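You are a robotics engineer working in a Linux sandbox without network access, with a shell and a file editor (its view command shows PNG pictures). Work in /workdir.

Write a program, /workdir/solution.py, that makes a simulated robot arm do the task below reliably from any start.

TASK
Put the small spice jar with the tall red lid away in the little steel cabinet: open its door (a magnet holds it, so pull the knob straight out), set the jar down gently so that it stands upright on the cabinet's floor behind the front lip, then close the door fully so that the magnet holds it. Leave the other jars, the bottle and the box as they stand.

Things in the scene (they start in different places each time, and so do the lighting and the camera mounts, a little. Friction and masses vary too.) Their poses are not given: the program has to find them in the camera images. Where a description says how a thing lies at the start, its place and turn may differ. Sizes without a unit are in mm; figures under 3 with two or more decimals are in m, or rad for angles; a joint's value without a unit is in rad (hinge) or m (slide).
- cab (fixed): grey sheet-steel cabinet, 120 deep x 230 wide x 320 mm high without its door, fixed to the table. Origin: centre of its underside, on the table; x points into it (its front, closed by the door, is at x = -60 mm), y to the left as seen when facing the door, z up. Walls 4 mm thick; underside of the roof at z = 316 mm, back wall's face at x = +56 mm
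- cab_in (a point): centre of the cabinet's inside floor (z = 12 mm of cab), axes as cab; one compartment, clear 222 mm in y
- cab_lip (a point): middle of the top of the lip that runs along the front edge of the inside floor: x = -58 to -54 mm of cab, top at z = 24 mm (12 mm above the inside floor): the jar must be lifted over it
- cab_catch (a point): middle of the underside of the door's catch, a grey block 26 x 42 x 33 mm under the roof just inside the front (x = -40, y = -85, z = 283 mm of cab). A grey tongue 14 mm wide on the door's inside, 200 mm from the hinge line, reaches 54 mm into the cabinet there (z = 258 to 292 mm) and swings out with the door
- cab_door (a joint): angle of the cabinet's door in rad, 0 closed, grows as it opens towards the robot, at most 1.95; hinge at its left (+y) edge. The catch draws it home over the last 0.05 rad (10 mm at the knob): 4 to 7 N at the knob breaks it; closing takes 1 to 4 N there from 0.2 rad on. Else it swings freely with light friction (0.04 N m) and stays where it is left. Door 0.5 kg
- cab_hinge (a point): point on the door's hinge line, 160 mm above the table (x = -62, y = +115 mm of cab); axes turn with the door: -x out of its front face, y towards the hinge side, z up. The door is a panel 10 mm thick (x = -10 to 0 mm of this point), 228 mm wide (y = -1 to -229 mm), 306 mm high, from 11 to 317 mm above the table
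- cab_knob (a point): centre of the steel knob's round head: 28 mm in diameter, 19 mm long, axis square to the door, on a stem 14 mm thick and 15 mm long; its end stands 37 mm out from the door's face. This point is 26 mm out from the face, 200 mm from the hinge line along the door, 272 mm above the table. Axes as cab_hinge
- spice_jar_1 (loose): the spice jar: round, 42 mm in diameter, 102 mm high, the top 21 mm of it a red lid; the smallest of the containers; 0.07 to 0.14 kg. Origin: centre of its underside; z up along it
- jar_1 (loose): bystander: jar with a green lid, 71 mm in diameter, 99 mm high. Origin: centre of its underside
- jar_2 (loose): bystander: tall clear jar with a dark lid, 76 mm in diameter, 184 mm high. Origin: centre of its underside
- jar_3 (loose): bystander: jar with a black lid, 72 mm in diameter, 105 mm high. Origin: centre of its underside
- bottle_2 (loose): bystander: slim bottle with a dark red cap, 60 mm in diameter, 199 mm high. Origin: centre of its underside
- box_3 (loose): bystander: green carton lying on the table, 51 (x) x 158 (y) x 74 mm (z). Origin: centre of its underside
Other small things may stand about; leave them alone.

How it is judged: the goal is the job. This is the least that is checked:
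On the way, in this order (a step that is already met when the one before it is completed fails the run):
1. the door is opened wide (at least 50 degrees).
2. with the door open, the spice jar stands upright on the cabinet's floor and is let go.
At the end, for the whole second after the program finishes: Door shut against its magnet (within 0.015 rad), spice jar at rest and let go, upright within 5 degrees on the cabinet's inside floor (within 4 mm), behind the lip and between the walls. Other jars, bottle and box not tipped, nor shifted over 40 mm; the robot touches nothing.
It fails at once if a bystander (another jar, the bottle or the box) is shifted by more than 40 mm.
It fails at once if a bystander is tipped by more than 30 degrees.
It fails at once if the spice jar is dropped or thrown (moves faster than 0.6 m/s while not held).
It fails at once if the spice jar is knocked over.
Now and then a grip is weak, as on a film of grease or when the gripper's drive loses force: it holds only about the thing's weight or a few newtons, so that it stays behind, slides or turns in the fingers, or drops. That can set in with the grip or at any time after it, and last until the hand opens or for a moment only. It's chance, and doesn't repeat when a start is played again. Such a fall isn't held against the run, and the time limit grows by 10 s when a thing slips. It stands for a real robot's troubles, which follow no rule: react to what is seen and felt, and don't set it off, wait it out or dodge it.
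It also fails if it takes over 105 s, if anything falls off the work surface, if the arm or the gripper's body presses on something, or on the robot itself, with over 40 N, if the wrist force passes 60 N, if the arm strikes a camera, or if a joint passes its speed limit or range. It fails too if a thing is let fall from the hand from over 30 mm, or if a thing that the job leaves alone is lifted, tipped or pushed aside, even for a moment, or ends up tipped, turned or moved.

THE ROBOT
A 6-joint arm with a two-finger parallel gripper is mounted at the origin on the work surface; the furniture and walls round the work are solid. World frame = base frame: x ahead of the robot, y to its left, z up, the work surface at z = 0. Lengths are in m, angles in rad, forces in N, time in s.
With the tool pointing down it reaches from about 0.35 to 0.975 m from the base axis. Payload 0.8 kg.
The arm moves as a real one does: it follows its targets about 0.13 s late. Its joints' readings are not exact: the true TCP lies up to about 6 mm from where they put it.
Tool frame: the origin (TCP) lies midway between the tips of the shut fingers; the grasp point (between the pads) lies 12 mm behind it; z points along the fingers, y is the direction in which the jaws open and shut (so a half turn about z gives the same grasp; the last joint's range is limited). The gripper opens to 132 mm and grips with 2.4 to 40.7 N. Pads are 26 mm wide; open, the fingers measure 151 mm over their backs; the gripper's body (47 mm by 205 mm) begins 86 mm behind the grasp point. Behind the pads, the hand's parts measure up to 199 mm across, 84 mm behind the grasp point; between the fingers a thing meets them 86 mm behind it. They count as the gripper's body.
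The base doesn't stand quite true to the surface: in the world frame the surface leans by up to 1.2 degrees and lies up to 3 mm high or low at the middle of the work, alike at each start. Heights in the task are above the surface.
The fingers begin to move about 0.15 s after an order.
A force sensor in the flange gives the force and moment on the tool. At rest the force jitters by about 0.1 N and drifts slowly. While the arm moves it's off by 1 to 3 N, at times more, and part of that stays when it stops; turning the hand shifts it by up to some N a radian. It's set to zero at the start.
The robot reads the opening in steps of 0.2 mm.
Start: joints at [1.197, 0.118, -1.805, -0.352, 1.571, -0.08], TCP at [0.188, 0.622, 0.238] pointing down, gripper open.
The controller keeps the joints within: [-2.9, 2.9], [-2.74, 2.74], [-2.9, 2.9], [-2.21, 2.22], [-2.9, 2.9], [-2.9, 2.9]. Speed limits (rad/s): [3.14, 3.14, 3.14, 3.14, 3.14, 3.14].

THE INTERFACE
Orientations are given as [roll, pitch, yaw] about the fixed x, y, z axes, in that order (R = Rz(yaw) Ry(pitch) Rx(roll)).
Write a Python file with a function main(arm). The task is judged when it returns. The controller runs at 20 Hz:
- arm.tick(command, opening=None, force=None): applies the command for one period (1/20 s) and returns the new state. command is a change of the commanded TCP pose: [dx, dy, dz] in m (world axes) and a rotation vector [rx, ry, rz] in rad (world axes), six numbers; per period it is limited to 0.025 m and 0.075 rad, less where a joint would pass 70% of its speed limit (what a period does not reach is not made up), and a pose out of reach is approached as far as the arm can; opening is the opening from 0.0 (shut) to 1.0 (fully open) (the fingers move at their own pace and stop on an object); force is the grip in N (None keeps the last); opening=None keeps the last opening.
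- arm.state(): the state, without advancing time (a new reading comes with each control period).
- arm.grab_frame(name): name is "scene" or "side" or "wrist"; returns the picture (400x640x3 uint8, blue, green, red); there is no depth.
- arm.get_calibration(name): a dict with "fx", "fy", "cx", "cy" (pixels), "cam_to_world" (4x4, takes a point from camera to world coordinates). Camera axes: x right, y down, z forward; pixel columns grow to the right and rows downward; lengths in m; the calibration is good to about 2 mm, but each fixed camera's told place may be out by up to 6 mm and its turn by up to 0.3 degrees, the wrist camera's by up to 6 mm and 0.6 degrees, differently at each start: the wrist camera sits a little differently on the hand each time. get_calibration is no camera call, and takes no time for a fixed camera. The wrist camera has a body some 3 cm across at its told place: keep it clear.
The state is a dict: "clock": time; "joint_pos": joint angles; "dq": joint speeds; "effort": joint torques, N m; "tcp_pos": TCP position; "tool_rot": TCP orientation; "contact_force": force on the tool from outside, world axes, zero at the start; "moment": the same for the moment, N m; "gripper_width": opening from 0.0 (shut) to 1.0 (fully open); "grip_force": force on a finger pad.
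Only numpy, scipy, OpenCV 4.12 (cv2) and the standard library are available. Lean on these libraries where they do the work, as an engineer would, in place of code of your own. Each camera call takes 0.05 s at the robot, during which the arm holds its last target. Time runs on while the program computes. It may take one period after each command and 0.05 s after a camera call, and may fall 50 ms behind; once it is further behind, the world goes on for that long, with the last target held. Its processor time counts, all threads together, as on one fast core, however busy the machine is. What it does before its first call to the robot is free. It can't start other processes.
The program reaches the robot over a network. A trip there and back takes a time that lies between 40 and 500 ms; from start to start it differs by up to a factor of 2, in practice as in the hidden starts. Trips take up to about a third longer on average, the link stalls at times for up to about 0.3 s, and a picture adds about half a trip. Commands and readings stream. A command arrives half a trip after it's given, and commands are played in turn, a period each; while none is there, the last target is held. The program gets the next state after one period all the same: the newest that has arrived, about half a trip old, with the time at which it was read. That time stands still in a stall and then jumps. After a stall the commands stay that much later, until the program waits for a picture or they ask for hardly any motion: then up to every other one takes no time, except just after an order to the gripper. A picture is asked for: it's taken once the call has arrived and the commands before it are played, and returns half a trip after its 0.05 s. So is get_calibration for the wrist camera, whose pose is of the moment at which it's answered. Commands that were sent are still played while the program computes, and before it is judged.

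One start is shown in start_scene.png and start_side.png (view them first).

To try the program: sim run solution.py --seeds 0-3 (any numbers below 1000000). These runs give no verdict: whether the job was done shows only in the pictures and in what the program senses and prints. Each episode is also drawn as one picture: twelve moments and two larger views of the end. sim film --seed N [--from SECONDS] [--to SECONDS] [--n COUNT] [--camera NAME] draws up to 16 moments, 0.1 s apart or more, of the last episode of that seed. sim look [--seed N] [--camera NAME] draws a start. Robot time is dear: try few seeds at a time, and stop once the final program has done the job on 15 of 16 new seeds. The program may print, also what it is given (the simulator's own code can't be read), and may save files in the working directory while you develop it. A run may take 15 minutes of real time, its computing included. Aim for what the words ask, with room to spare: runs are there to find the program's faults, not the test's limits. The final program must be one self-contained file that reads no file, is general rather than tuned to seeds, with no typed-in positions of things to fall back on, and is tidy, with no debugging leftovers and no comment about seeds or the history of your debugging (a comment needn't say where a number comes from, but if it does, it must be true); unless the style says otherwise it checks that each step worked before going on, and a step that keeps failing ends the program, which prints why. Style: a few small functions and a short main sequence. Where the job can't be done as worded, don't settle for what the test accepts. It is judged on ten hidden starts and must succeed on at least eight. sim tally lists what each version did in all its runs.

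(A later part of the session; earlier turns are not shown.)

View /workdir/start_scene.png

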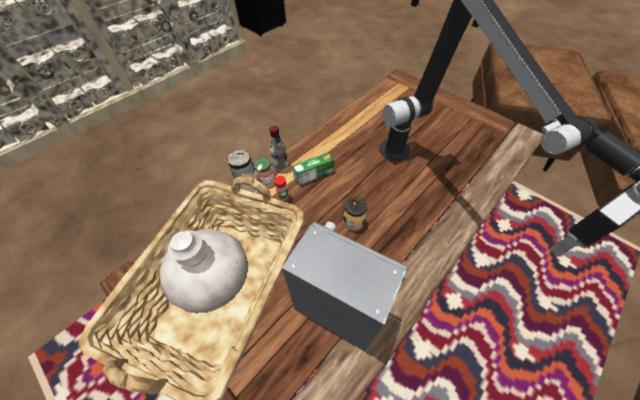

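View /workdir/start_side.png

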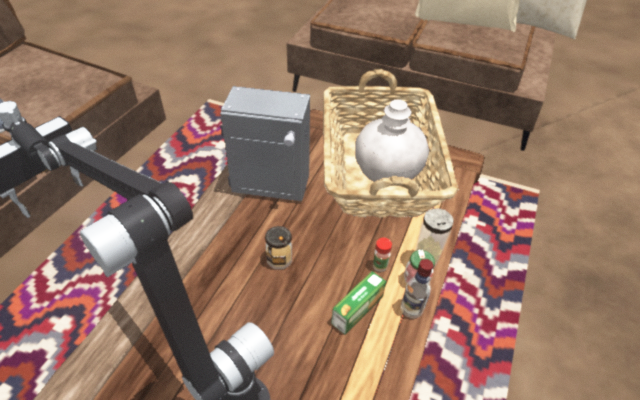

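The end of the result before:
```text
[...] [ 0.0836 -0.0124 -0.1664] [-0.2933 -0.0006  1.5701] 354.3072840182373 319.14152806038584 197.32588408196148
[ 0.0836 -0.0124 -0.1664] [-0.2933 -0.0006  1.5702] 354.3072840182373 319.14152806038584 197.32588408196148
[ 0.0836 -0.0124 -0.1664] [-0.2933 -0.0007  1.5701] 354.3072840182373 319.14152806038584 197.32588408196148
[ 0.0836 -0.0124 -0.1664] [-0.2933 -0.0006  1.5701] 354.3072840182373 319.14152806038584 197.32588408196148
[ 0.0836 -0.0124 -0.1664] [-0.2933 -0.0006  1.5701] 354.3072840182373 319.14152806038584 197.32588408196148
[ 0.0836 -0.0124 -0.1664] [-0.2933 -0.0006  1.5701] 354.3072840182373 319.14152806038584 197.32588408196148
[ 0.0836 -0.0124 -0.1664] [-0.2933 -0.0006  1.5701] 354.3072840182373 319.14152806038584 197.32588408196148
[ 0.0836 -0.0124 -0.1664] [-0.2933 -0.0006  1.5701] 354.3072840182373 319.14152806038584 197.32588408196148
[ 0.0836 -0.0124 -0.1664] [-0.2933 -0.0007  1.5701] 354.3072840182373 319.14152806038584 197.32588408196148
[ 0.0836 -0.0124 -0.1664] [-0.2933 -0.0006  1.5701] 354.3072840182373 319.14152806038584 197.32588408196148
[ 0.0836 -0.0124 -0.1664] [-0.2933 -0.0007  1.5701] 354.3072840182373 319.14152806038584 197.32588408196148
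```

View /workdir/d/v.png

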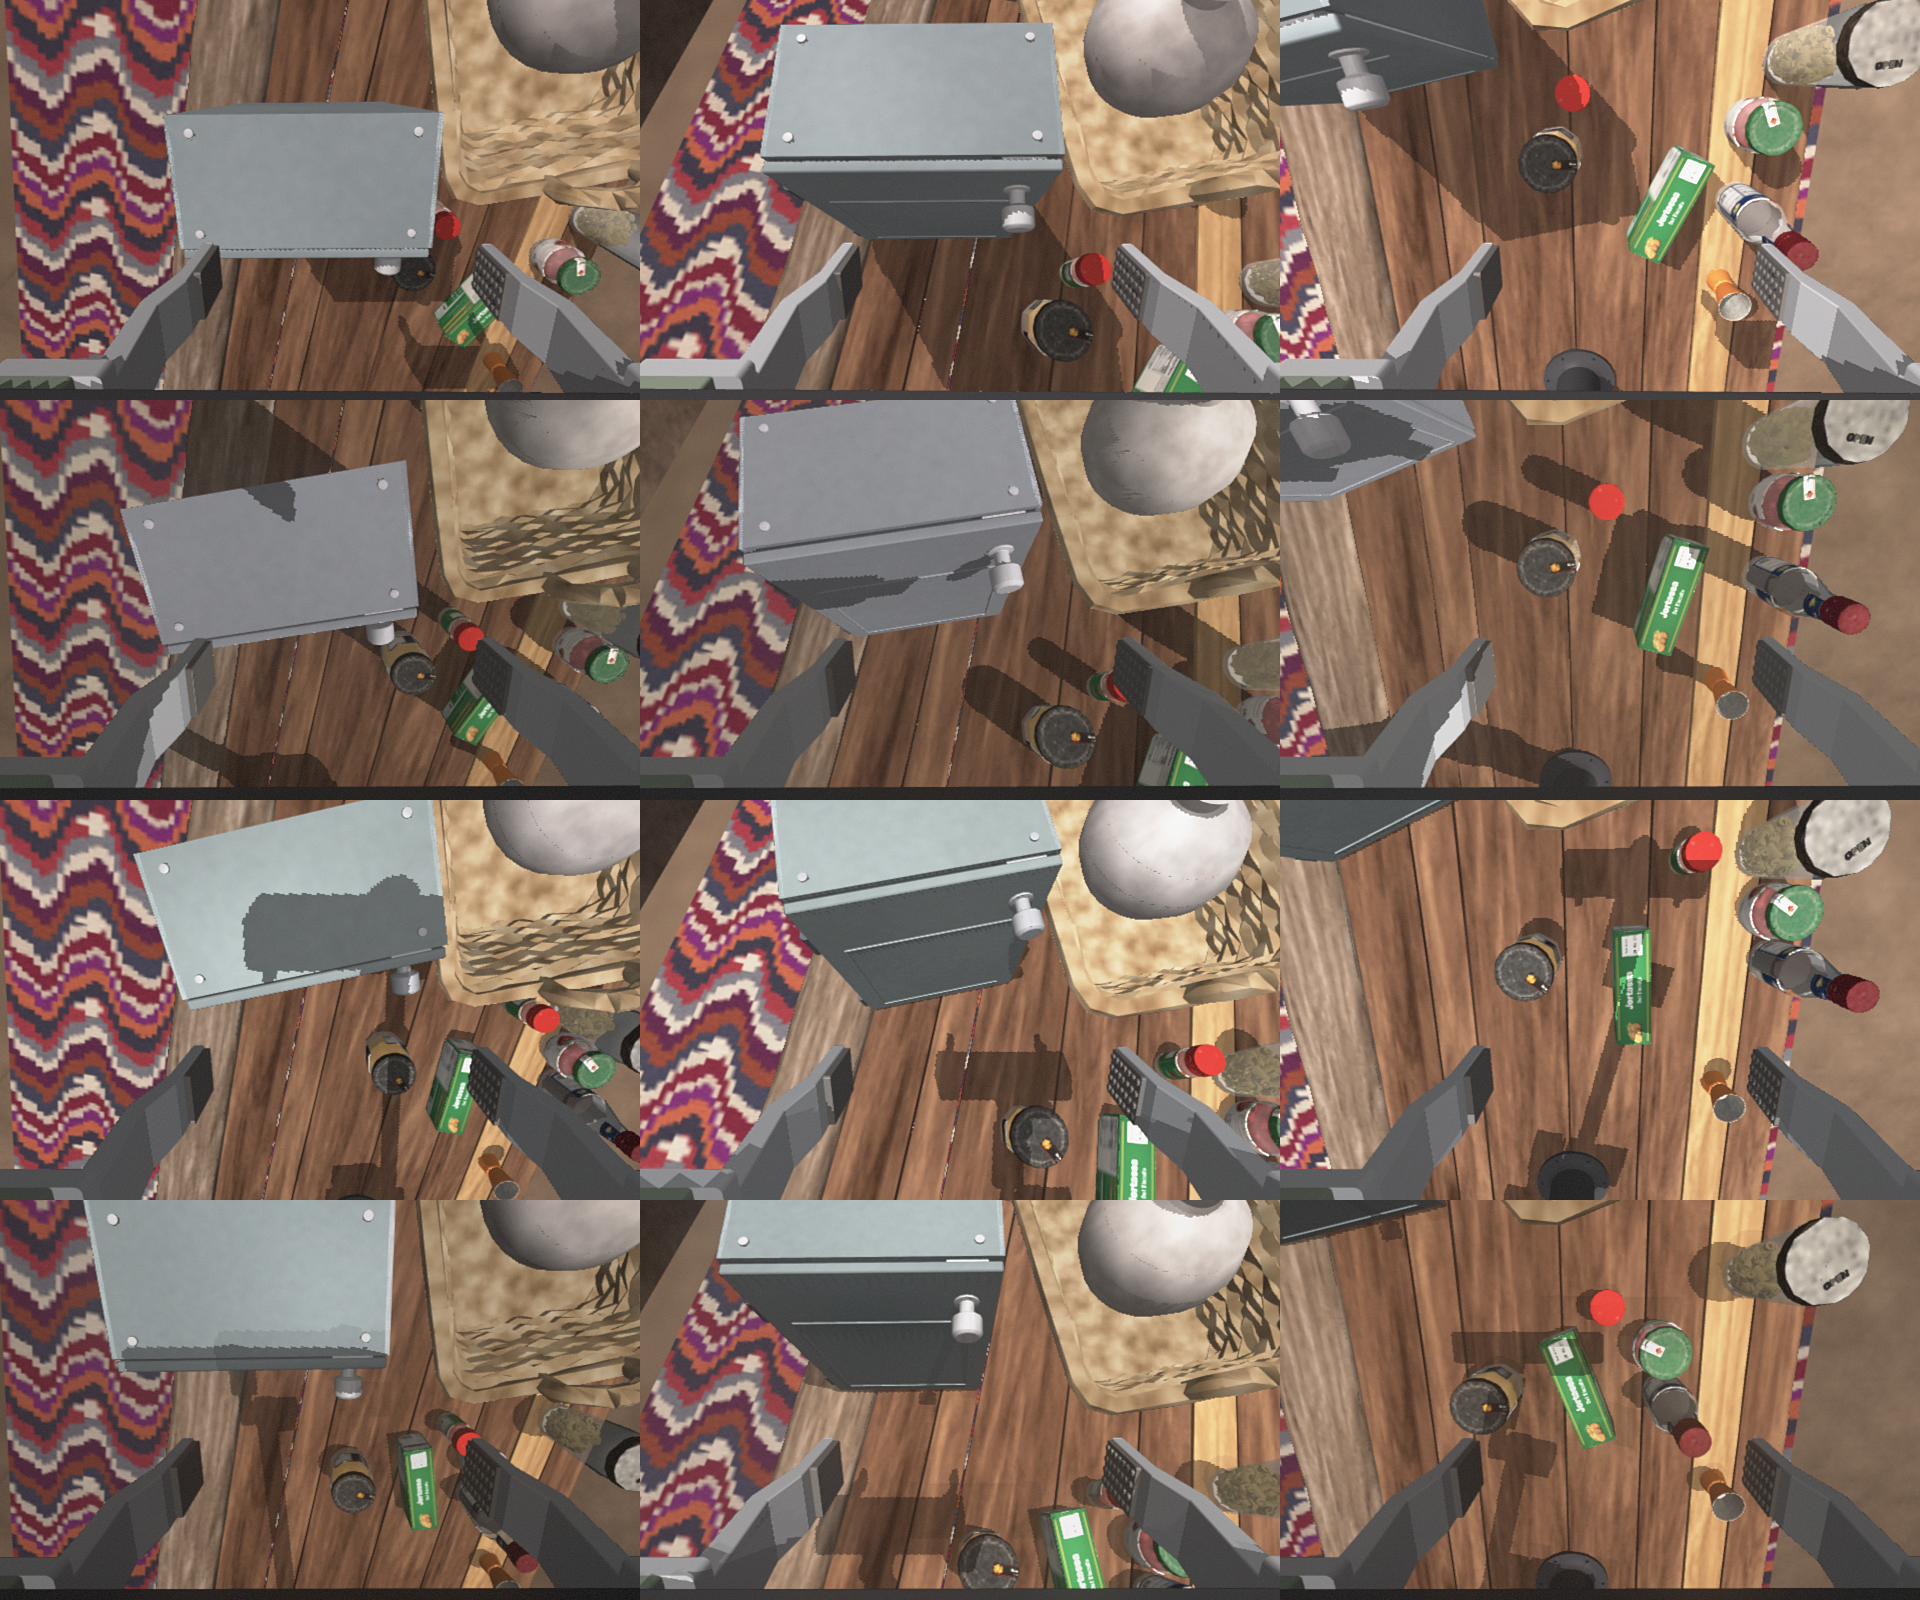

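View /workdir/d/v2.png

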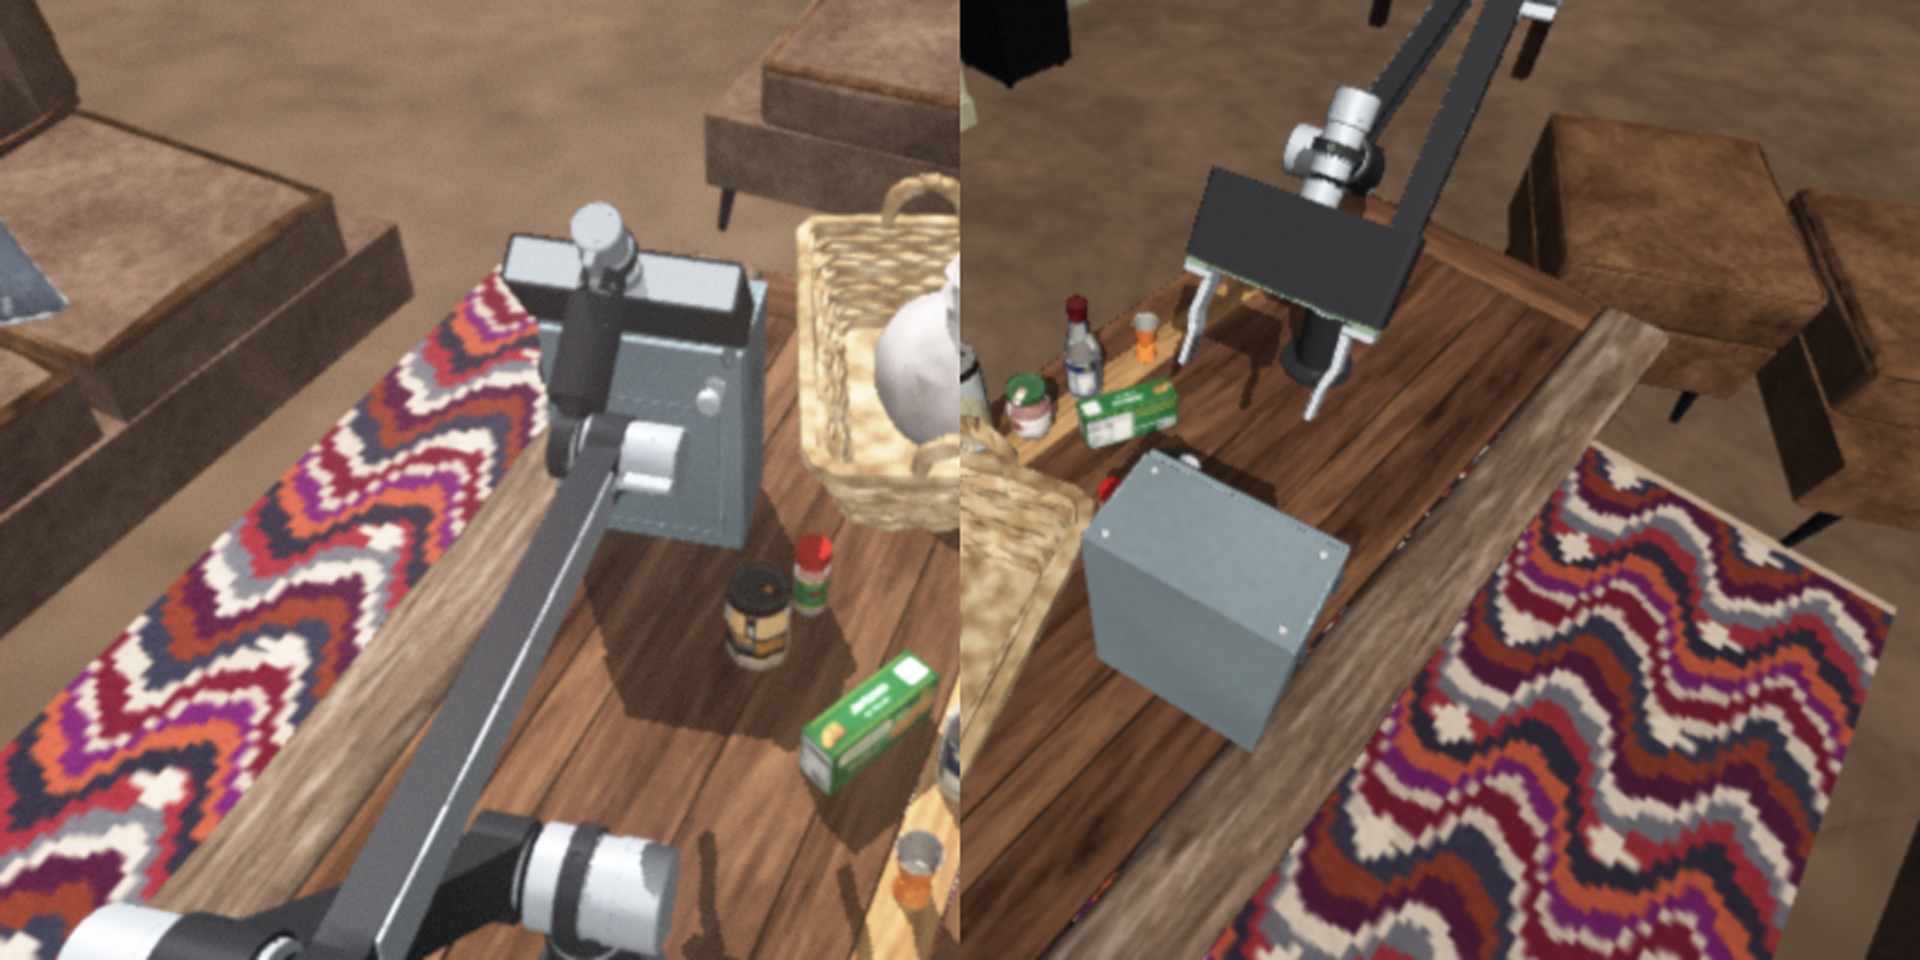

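```bash
cd /workdir; cat > a5.py <<'E'
import numpy as np, cv2, pickle, glob
Ds=[pickle.load(open(f,'rb')) for f in sorted(glob.glob('d/p2*'))]
def chroma(im):
    f=cv2.GaussianBlur(im,(0,0),.7).astype(np.float32)+6
    return f
rows=[]
for D in Ds:
    r=[]
    for k in [('cab2','wrist'),('jar','wrist'),('start','side')]:
        f=chroma(D[k][0]);b,g,rr=cv2.split(f);s=(rr-b)/(rr+b)
        r.append(cv2.applyColorMap(np.clip((s+.15)/.5*255,0,255).astype(np.uint8),cv2.COLORMAP_TURBO))
    rows.append(np.hstack(r))
cv2.imwrite('d/v.png',np.vstack(rows))
def px(D,k,u,v): p=D[k][0][v-2:v+3,u-2:u+3].reshape(-1,3).mean(0); return p.round(), cv2.cvtColor(p.astype(np.uint8)[None,None],cv2.COLOR_BGR2HSV)[0,0]
J=('jar','wrist')
for n,pts in dict(red=[(285,93),(326,102),(422,55),(327,108)],cap=[(520,253),(570,215),(580,195),(413,240)],green=[(490,140),(528,115),(520,120),(390,160)],black=[(262,165),(260,170),(240,175),(195,205)],tall=[(600,30),(560,20),(560,30),(540,45)],box=[(400,190),(405,175),(350,170),(305,175)],finger=[(150,320)]*4).items():
    print(n,[px(D,J,*p) for D,p in zip(Ds,pts)])
E
python3 a5.py | sed 's/array//g;s/, dtype=uint8//g'
```

View /workdir/d/v.png

```text
red [(([ 47.,  53., 166.]), ([  1, 183, 166])), (([ 63.,  73., 219.]), ([  2, 182, 219])), (([ 71.,  80., 242.]), ([  1, 180, 242])), (([ 65.,  77., 228.]), ([  2, 182, 228]))]
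cap [(([ 75.,  74., 153.]), ([179, 133, 152])), (([ 69.,  67., 152.]), ([179, 143, 152])), (([ 75.,  72., 150.]), ([179, 133, 150])), (([ 75.,  78., 150.]), ([  1, 127, 150]))]
green [(([109., 153., 105.]), ([ 63,  80, 153])), (([101., 139.,  99.]), ([ 62,  75, 139])), (([111., 155., 103.]), ([ 65,  84, 154])), (([109., 154., 110.]), ([ 59,  75, 153]))]
black [(([54., 56., 60.]), ([15, 26, 59])), (([70., 76., 81.]), ([16, 35, 81])), (([89., 94., 97.]), ([17, 19, 96])), (([70., 75., 82.]), ([15, 38, 81]))]
tall [(([187., 201., 213.]), ([ 16,  30, 212])), (([156., 168., 176.]), ([ 20,  29, 175])), (([179., 190., 197.]), ([ 18,  23, 197])), (([165., 178., 187.]), ([ 16,  30, 187]))]
box [(([106., 175.,  91.]), ([ 65, 122, 174])), (([ 94., 153.,  85.]), ([ 64, 114, 152])), (([ 96., 128.,  91.]), ([ 65,  76, 128])), (([ 79., 136., 100.]), ([ 49, 106, 135]))]
finger [(([102., 101., 103.]), ([165,   5, 103])), (([102., 102., 103.]), ([  0,   3, 102])), (([112., 110., 109.]), ([120,   7, 112])), (([78., 78., 80.]), ([ 0,  6, 79]))]
```

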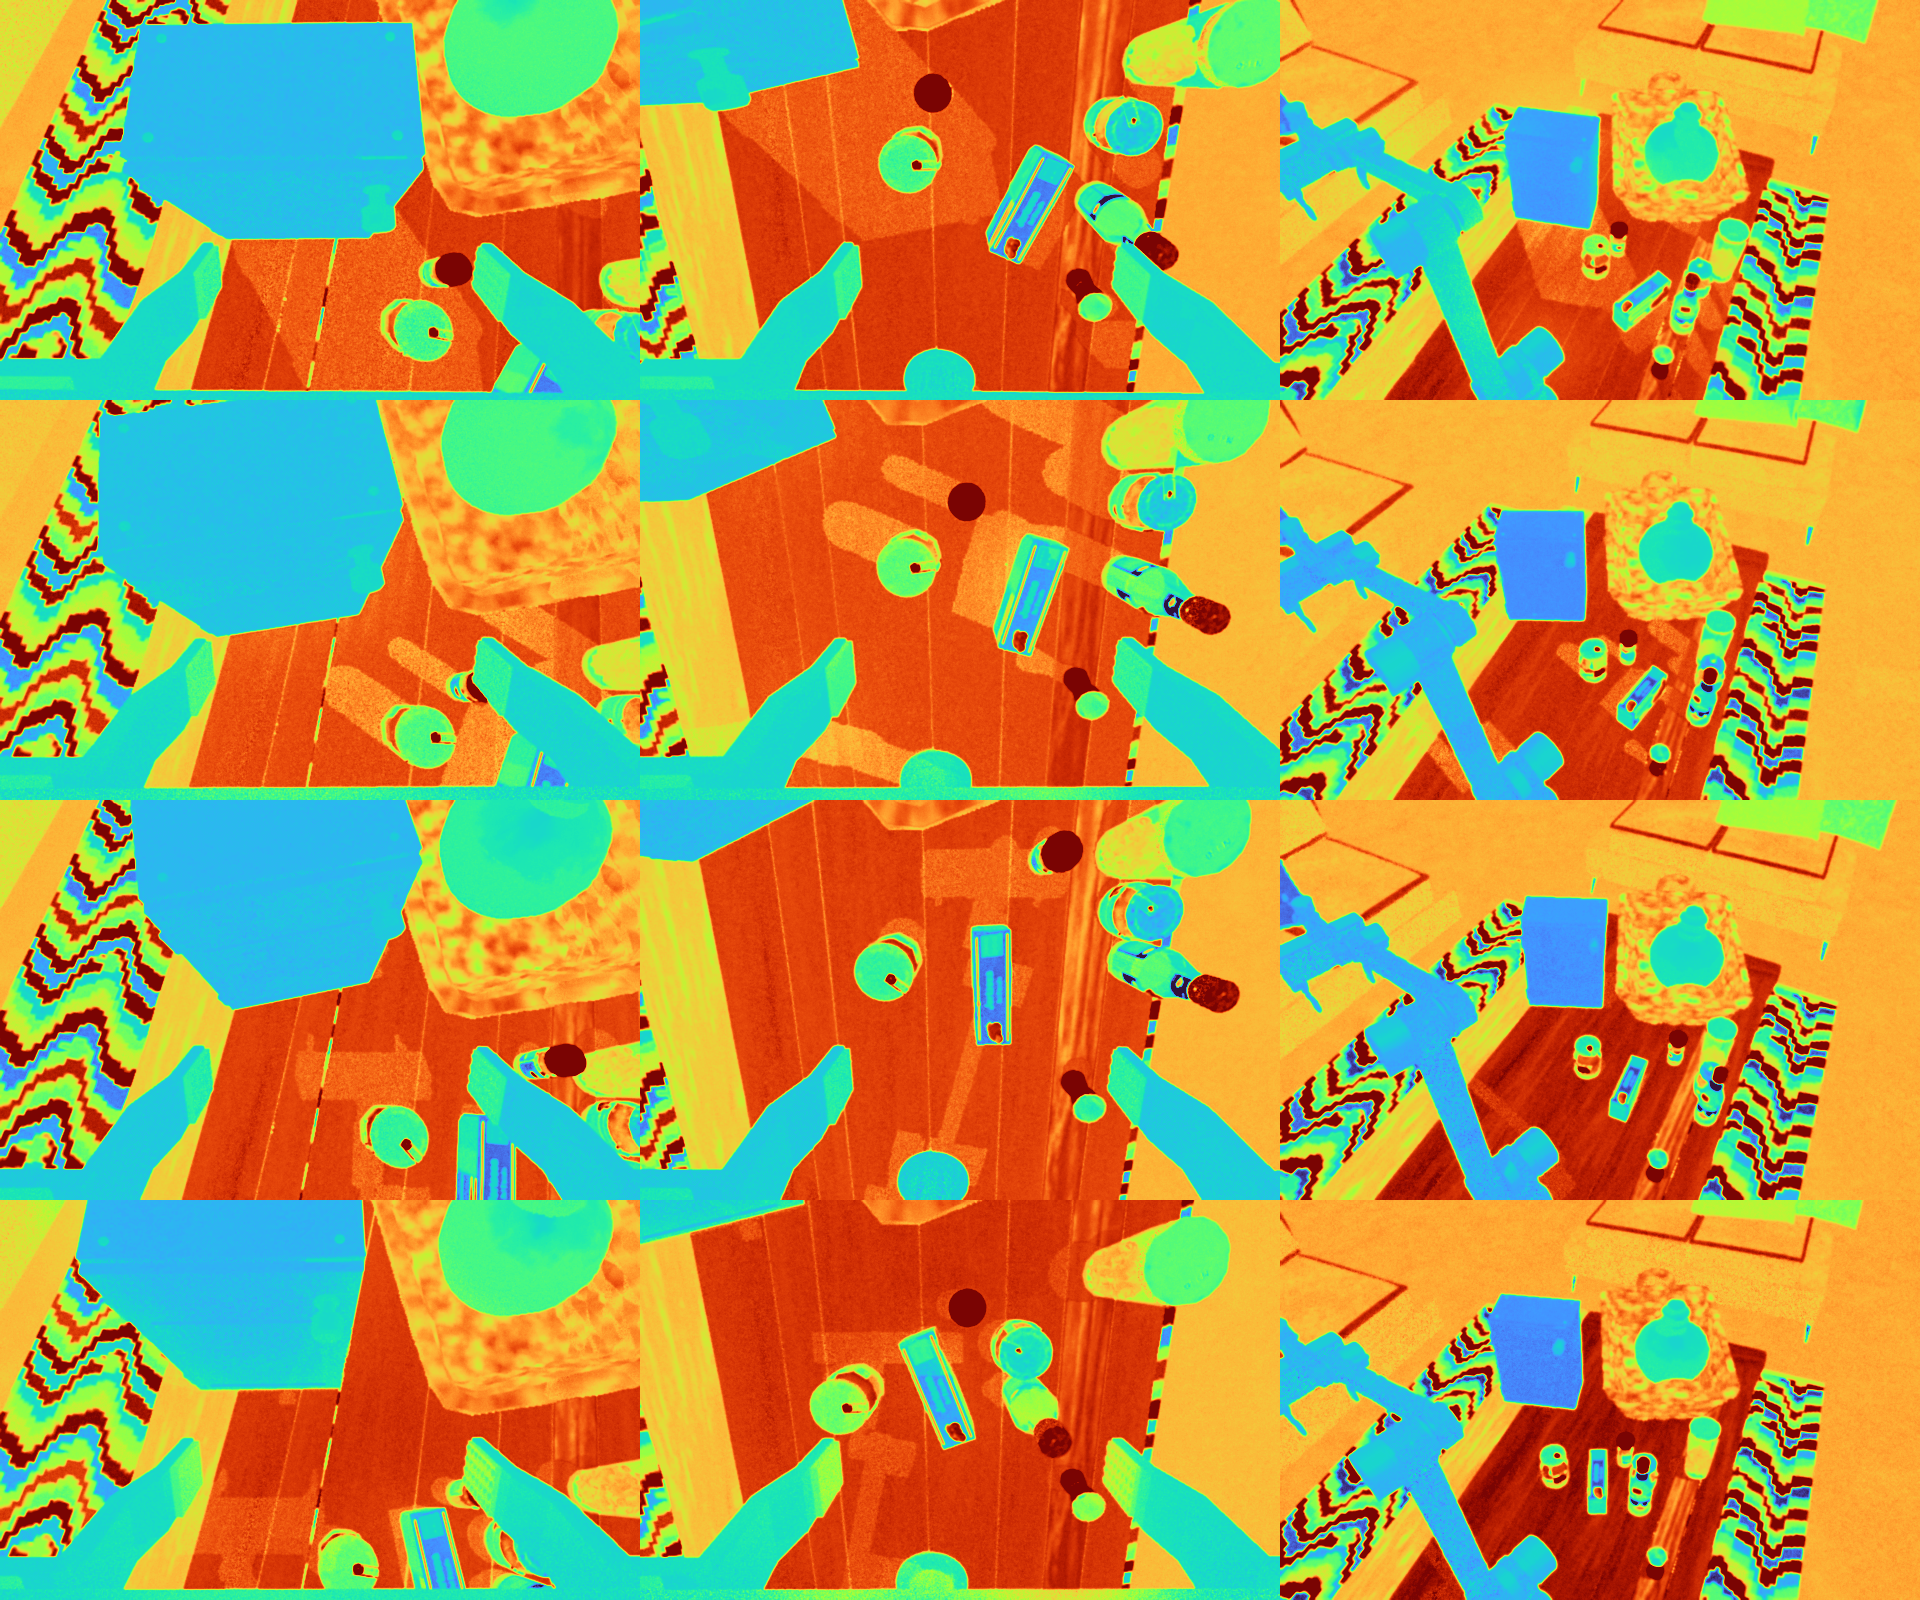

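```bash
cd /workdir; cat > per.py <<'E'
import itertools
from collections import namedtuple

import cv2
import numpy as np
from scipy.optimize import least_squares
from scipy.spatial import ConvexHull
from scipy.spatial.transform import Rotation

View = namedtuple("View", "image K pose")
HINGE = np.array([-0.062, 0.115, 0.0])
KNOB = np.array([-0.036, -0.200, 0.272])
FINGERTIPS = np.array([[0.0095, -0.0705, 0.0], [0.0095, 0.0705, 0.0]])

def pose(position=(0, 0, 0), rotvec=(0, 0, 0)):
    T = np.eye(4)
    T[:3, :3], T[:3, 3] = Rotation.from_rotvec(rotvec).as_matrix(), position
    return T

def apply(T, points):
    return np.asarray(points) @ T[:3, :3].T + T[:3, 3]

def box(xs, ys, zs):
    return np.array(list(itertools.product(xs, ys, zs)))

def cylinder(radius, zs):
    turn = np.linspace(0, 2 * np.pi, 24, endpoint=False)
    return np.array([(radius * np.cos(a), radius * np.sin(a), z) for z in zs for a in turn])

def door_frame(cab, angle):
    return cab @ pose(HINGE, (0, 0, -angle))

def cabinet_parts(cab, angle):
    door = door_frame(cab, angle)
    knob = cylinder(0.014, (-0.011, 0.008))[:, ::-1] + KNOB
    return [apply(cab, box((-0.06, 0.06), (-0.115, 0.115), (0, 0.32))),
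            apply(door, box((-0.01, 0), (-0.229, -0.001), (0.011, 0.317))), apply(door, knob)]

def project(view, points):
    pixels = apply(np.linalg.inv(view.pose), points) @ view.K.T
    return pixels[:, :2] / pixels[:, 2:]

def colour_mask(image, colour):
    b, g, r = cv2.split(cv2.GaussianBlur(image, (0, 0), 0.7).astype(np.float32) + 6)
    if colour == "grey": return (r < 1.22 * b) & (g < 1.2 * r) & (r < 1.2 * g) & (b < 1.3*r)
    if colour == "black": return (r < 1.3 * b) & (g < 1.1 * r) & (r < 1.2 * g) & (g < 115)& (b < 1.15*r)
    if colour == "white": return (r < 1.3 * b) & (g < 1.1 * r) & (r < 1.2 * g) & (g > 115)& (b < 1.15*r)
    if colour == "green": return (g > 1.15 * r) & (g > 1.15 * b)
    if colour == "red": return (r > 2.2 * g) & (r > 2.2 * b) & (g > 0.95*b) & (g<1.4*b)
    if colour == "dark red": return (r > 1.6 * g) & (g < 1.12 * b) & (g > 0.85*b)

CELL = 0.004
def locate(views, colour, height, size, turns=(0,)):
    to_world = np.array([[CELL, 0, 0.1], [0, CELL, -0.5], [0, 0, height], [0, 0, 1]])
    votes = np.mean([cv2.warpPerspective(colour_mask(v.image, colour).astype(np.float32), v.K @ np.linalg.inv(v.pose)[:3] @ to_world, (225, 260), flags=cv2.INTER_LINEAR | cv2.WARP_INVERSE_MAP) for v in views], 0)
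    half = int(np.max(size) * 0.6 / CELL) + 4
    y, x = np.mgrid[-half:half + 1, -half:half + 1] * CELL
    best = []
    for turn in turns:
        c, s = np.cos(turn), np.sin(turn)
        gap = np.hypot(x, y) - size / 2 if np.isscalar(size) else np.maximum(abs(c*x+s*y) - size[0]/2, abs(c*y-s*x) - size[1]/2)
        inside, rim = gap < 0, (gap >= 0) & (gap < 3 * CELL)
        _, score, _, cell = cv2.minMaxLoc(cv2.filter2D(votes, -1, inside / inside.sum() - rim / rim.sum(), borderType=cv2.BORDER_CONSTANT))
        best.append((score, *(to_world @ (*cell, 1))[:2], turn))
    return max(best)

def outline(mask, hidden=None):
    m = mask.astype(np.int8)
    pts = np.vstack([np.argwhere(np.diff(m, axis=0))[:, ::-1] + (0, .5), np.argwhere(np.diff(m, axis=1))[:, ::-1] + (.5, 0)])
    if hidden is not None: pts = pts[~hidden[pts[:,1].astype(int), pts[:,0].astype(int)]]
    return pts

def outline_gap(view, parts, pixels):
    edges = [ConvexHull(project(view, part)).equations for part in parts]
    return np.min([(pixels @ e[:, :2].T + e[:, 2]).max(1) for e in edges], 0)

def fit_outline(views, colour, parts, guess, sigma, hidden, bands=(25, 8, 3)):
    edges = [outline(colour_mask(v.image, colour), hidden) for v in views]
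    x = np.array(guess, float)
    for band in bands:
        near = [e[abs(outline_gap(v, parts(x), e)) < band] for v, e in zip(views, edges)]
        near = [e[::len(e) // 400 + 1] for e in near]
        def residuals(p):
            solid = parts(p)
            return np.concatenate([outline_gap(v, solid, e) for v, e in zip(views, near)] + [(p - guess) / sigma])
        fit = least_squares(residuals, x, loss="cauchy", f_scale=band / 4, x_scale=sigma, max_nfev=12, ftol=1e-3)
        x = fit.x
    return x, fit.fun

def find_fingers(views):
    steady = np.all([colour_mask(v.image, "grey") for v in views], 0).astype(np.uint8)
    steady = cv2.morphologyEx(steady, cv2.MORPH_OPEN, np.ones((3, 3)))
    _, labels = cv2.connectedComponents(steady)
    hand = np.isin(labels, [labels[380, 90], labels[380, 590]]) & (labels > 0)
    tips = []
    for side in (slice(150, 270), slice(430, 550)):
        rows, cols = np.nonzero(hand[:, side])
        top = rows.min()
        tips.append((cols[rows <= top + 3].mean() + side.start, top+3.5 - (rows<=top+3).sum()/ (rows==top+3).sum()))
    return hand, np.array(tips)
E
cat > a6.py <<'E'
from per import *
import pickle,glob,time
np.set_printoptions(precision=4,suppress=True,linewidth=160)
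def V(D,k):
    im,c,s=D[k];return View(im,np.array([[c['fx'],0,c['cx']],[0,c['fy'],c['cy']],[0,0,1]]),c['cam_to_world'])
M=np.eye(4);M[:3,3]=0.0836,-0.0124,-0.1664;M[:3,:3]=Rotation.from_euler('xyz',[-0.2933,-0.0006,1.5701]).as_matrix()
rows=[]
for f in sorted(glob.glob('d/p2*')):
    D=pickle.load(open(f,'rb'));t=time.time()
    fx=[V(D,('start',n)) for n in ['scene','side']]
    c=locate(fx,'grey',.32,(.132,.23),np.arange(-1.5,1.5,.1));print('cab',np.array(c),time.time()-t)
    print('jar',np.array(locate(fx,'red',.1,.042)))
    W=[V(D,(k,'wrist')) for k in ['start','cab','cab2','jar','jar2']]
    hand,tips=find_fingers(W);print(tips.ravel(),project(View(0,W[0].K,M),FINGERTIPS).ravel())
    r=least_squares(lambda p:np.r_[(project(View(0,W[0].K,M@pose(p[:3],p[3:])),FINGERTIPS)-tips).ravel()/.7,p[:3]/.003,p[3:]/.005],np.zeros(6));print('he',r.x)
    W=[w._replace(pose=w.pose@pose(r.x[:3],r.x[3:])) for w in W]
    hid=cv2.dilate(hand.astype(np.uint8),np.ones((9,9)))>0
    cabp=lambda p:pose(p[:3],[p[4],p[5],0])@pose(rotvec=[0,0,p[3]])
    sig=np.array([.01,.01,.005,.1,.01,.01])
    g=np.array([c[1]+.006,c[2],0,c[3],0,0])
    for nm,vs,h in [('fixed',fx,None),('cab',W[1:2],hid),('cab2',W[2:3],hid),('all',W[1:4],hid)]:
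        t=time.time();x,res=fit_outline(vs,'grey',lambda p:cabinet_parts(cabp(p),0),g,sig,h);print(nm,x,apply(door_frame(cabp(x),0),KNOB),len(res),np.median(abs(res)),time.time()-t)
        if nm=='fixed': g=x*[1,1,1,1,0,0]
    ims=[w.image.copy() for w in W]
    parts=cabinet_parts(cabp(x),0)
    for n,col,h,sz,tn in [('spice','red',.102,.042,[0]),('green','green',.099,.071,[0]),('tall','white',.184,.076,[0]),('black','black',.105,.072,[0]),('bottle','dark red',.195,.03,[0]),('box','green',.074,(.158,.051),np.arange(-1.5,1.6,.15))]:
        t=time.time();r=locate(W[3:]+fx[1:],col,h,sz,tn);print(n,np.array(r),time.time()-t)
        parts.append(apply(pose([r[1],r[2],0],[0,0,r[3]]),cylinder(sz/2,[h]) if np.isscalar(sz) else box([-.079,.079],[-.025,.025],[h])))
        if n=='spice':
            for vs in [W[3:4],W[4:],W[3:]]:
              x,res=fit_outline(vs,'red',lambda p:[cylinder(p[3],(.081,.102))+p[:3]],np.array([r[1],r[2],0,.021]),np.array([.01,.01,.005,.002]),hid,(8,3));print('  lid',x,len(res),np.median(abs(res)))
    for im,w in zip(ims,W):
        for p in parts: cv2.polylines(im,[cv2.convexHull((project(w,p)*16).astype(np.int32))],True,(0,255,255),1,cv2.LINE_AA,4)
    rows.append(np.hstack([ims[2],ims[3],ims[4]]))
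cv2.imwrite('d/v.png',np.vstack(rows))
E
python3 a6.py
```

View /workdir/d/v.png

```text
cab [ 0.4354  0.608   0.288  -1.4   ] 0.11388731002807617
jar [ 0.5013  0.504  -0.008   0.    ]
[206.9792 243.3    486.8727 244.4444] [205.3411 241.9789 481.7945 242.2242]
he [-0.0013 -0.0005  0.0021  0.0004 -0.0012 -0.002 ]
fixed [ 0.6304  0.2774  0.0048 -1.3998 -0.0209 -0.057 ] [0.5147 0.3651 0.2689] 455 0.8144330742335342 0.15786314010620117
cab [ 0.5092  0.3075  0.0062 -1.3983  0.1042  0.3599] [0.5122 0.3595 0.303 ] 219 0.8531726669197042 0.08841896057128906
cab2 [ 0.6119  0.2744  0.0345 -1.3782  0.0493 -0.0108] [0.5067 0.3408 0.309 ] 356 0.530899024553297 0.08757781982421875
all [ 0.6143  0.2776  0.0005 -1.342  -0.0132  0.0066] [0.511  0.3574 0.2721] 732 0.7152467306135435 0.2380053997039795
spice [ 0.8128  0.5    -0.008   0.    ] 0.026860713958740234
  lid [ 0.5006 -0.0051 -0.0001  0.0203] 150 0.2223950131188026
  lid [ 0.5014 -0.0062 -0.0018  0.0199] 161 0.2582805139019797
  lid [ 0.501  -0.0046 -0.0059  0.0203] 306 0.3298499101457395
green [ 0.6683  0.464  -0.244   0.    ] 0.02317357063293457
tall [ 0.5722  0.552  -0.292   0.    ] 0.02508401870727539
black [0.7196 0.42   0.024  0.    ] 0.020064115524291992
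bottle [ 0.6635  0.352  -0.24    0.    ] 0.02036142349243164
box [ 0.6323  0.352  -0.132  -0.45  ] 0.08556866645812988
cab [0.5012 0.6    0.248  0.4   ] 0.11371564865112305
jar [ 0.7686  0.488  -0.056   0.    ]
[199.6429 238.5    488.0755 238.5556] [205.3411 241.9789 481.7945 242.2242]
he [ 0.0004  0.0025  0.0072 -0.0008 -0.0002  0.0005]
fixed [0.596  0.2487 0.0034 0.3449 0.0028 0.0105] [0.5353 0.1348 0.2758] 452 0.34010628631646256 0.12455892562866211
cab [ 0.5873  0.2555 -0.0008  0.355   0.0075  0.0243] [0.5315 0.1397 0.2717] 351 0.3905001998783746 0.09663939476013184
cab2 [ 0.5929  0.2554  0.0032  0.3648  0.01   -0.0145] [0.5278 0.1384 0.2731] 378 0.5305169237857967 0.09515047073364258
all [0.5932 0.2567 0.0011 0.3616 0.0095 0.0051] [0.533  0.14   0.2724] 1034 0.4296855203003247 0.15529203414916992
spice [ 0.7636  0.488  -0.052   0.    ] 0.018101215362548828
  lid [ 0.4864 -0.0464 -0.0002  0.0203] 146 0.18222417890541465
  lid [ 0.4865 -0.0485 -0.0015  0.0201] 156 0.2797891549365268
  lid [ 0.4863 -0.0465 -0.0076  0.0206] 298 0.2443456564651143
green [ 0.5931  0.488  -0.284   0.    ] 0.015336275100708008
tall [ 0.5528  0.564  -0.272   0.    ] 0.0181734561920166
black [0.7156 0.412  0.024  0.    ] 0.016664743423461914
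bottle [ 0.6691  0.38   -0.288   0.    ] 0.017093658447265625
box [ 0.5877  0.36   -0.136  -0.3   ] 0.08433961868286133
cab [0.606 0.648 0.244 0.4  ] 0.10633349418640137
jar [ 0.5535  0.544  -0.156   0.    ]
[198.6154 246.6111 482.3725 247.5   ] [205.3411 241.9789 481.7945 242.2242]
he [ 0.0017 -0.0017  0.0045  0.0011  0.0005 -0.0016]
fixed [ 0.6509  0.2419 -0.0022  0.4198 -0.012   0.0115] [0.5991 0.1276 0.2718] 473 0.4392776681973203 0.11593794822692871
cab [ 0.6524  0.2487 -0.0007  0.4106  0.0149 -0.0094] [0.5939 0.1276 0.269 ] 350 0.32786427960832043 0.0662679672241211
cab2 [ 0.6496  0.2472 -0.0016  0.4111  0.0091  0.0118] [0.5969 0.1277 0.27  ] 360 0.2937805234765989 0.08159112930297852
all [ 0.6527  0.2465 -0.0001  0.4129  0.0068 -0.0103] [0.5942 0.1275 0.2706] 936 0.4619902301694019 0.13737869262695312
spice [ 0.754  0.548 -0.156  0.   ] 0.013748407363891602
  lid [ 0.5468 -0.1546 -0.003   0.0197] 164 0.36256506041780057
  lid [ 0.548  -0.1565 -0.0007  0.0202] 158 0.23534035649208818
  lid [ 0.548  -0.1559 -0.0074  0.0202] 320 0.5036681298533381
green [ 0.5912  0.48   -0.268   0.    ] 0.01520395278930664
tall [ 0.7527  0.556  -0.26    0.    ] 0.018514633178710938
black [0.6407 0.408  0.048  0.    ] 0.015608549118041992
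bottle [ 0.6944  0.408  -0.296   0.    ] 0.014216423034667969
box [ 0.5922  0.38   -0.088  -0.    ] 0.0646977424621582
cab [0.5453 0.652  0.276  0.2   ] 0.08908462524414062
jar [ 0.707  0.48  -0.056  0.   ]
[186.7045 238.3571 478.587  238.9615] [205.3411 241.9789 481.7945 242.2242]
he [ 0.0054  0.0027  0.0092 -0.0008  0.0025 -0.0011]
fixed [ 0.6522  0.2796 -0.002   0.2074  0.0096  0.0116] [0.5769 0.1737 0.2698] 489 0.4056194879328672 0.10802459716796875
cab [ 0.652   0.279  -0.0009  0.2217 -0.005  -0.0017] [0.5747 0.1759 0.2715] 345 0.30109560551545655 0.06944394111633301
cab2 [ 0.651   0.2806 -0.0043  0.2194  0.0001  0.0159] [0.5782 0.1763 0.2689] 325 0.3421511701220532 0.06985878944396973
all [ 0.6517  0.2792 -0.0014  0.2185 -0.0041 -0.0003] [0.5743 0.1761 0.271 ] 838 0.37589592233463165 0.12100529670715332
spice [ 0.7993  0.48   -0.056   0.    ] 0.010489463806152344
  lid [ 0.4792 -0.0525 -0.0002  0.0203] 146 0.1865099230356293
  lid [ 0.48   -0.0532 -0.0025  0.0197] 160 0.39885960315304203
  lid [ 0.4793 -0.0526 -0.0053  0.0203] 302 0.37007205613264205
green [ 0.5301  0.424  -0.124   0.    ] 0.008682727813720703
tall [ 0.8412  0.524  -0.248   0.    ] 0.008287906646728516
black [0.753 0.36  0.104 0.   ] 0.009806632995605469
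bottle [ 0.8337  0.356  -0.14    0.    ] 0.008616447448730469
box [ 0.623  0.368 -0.02   0.3  ] 0.065460205078125
```

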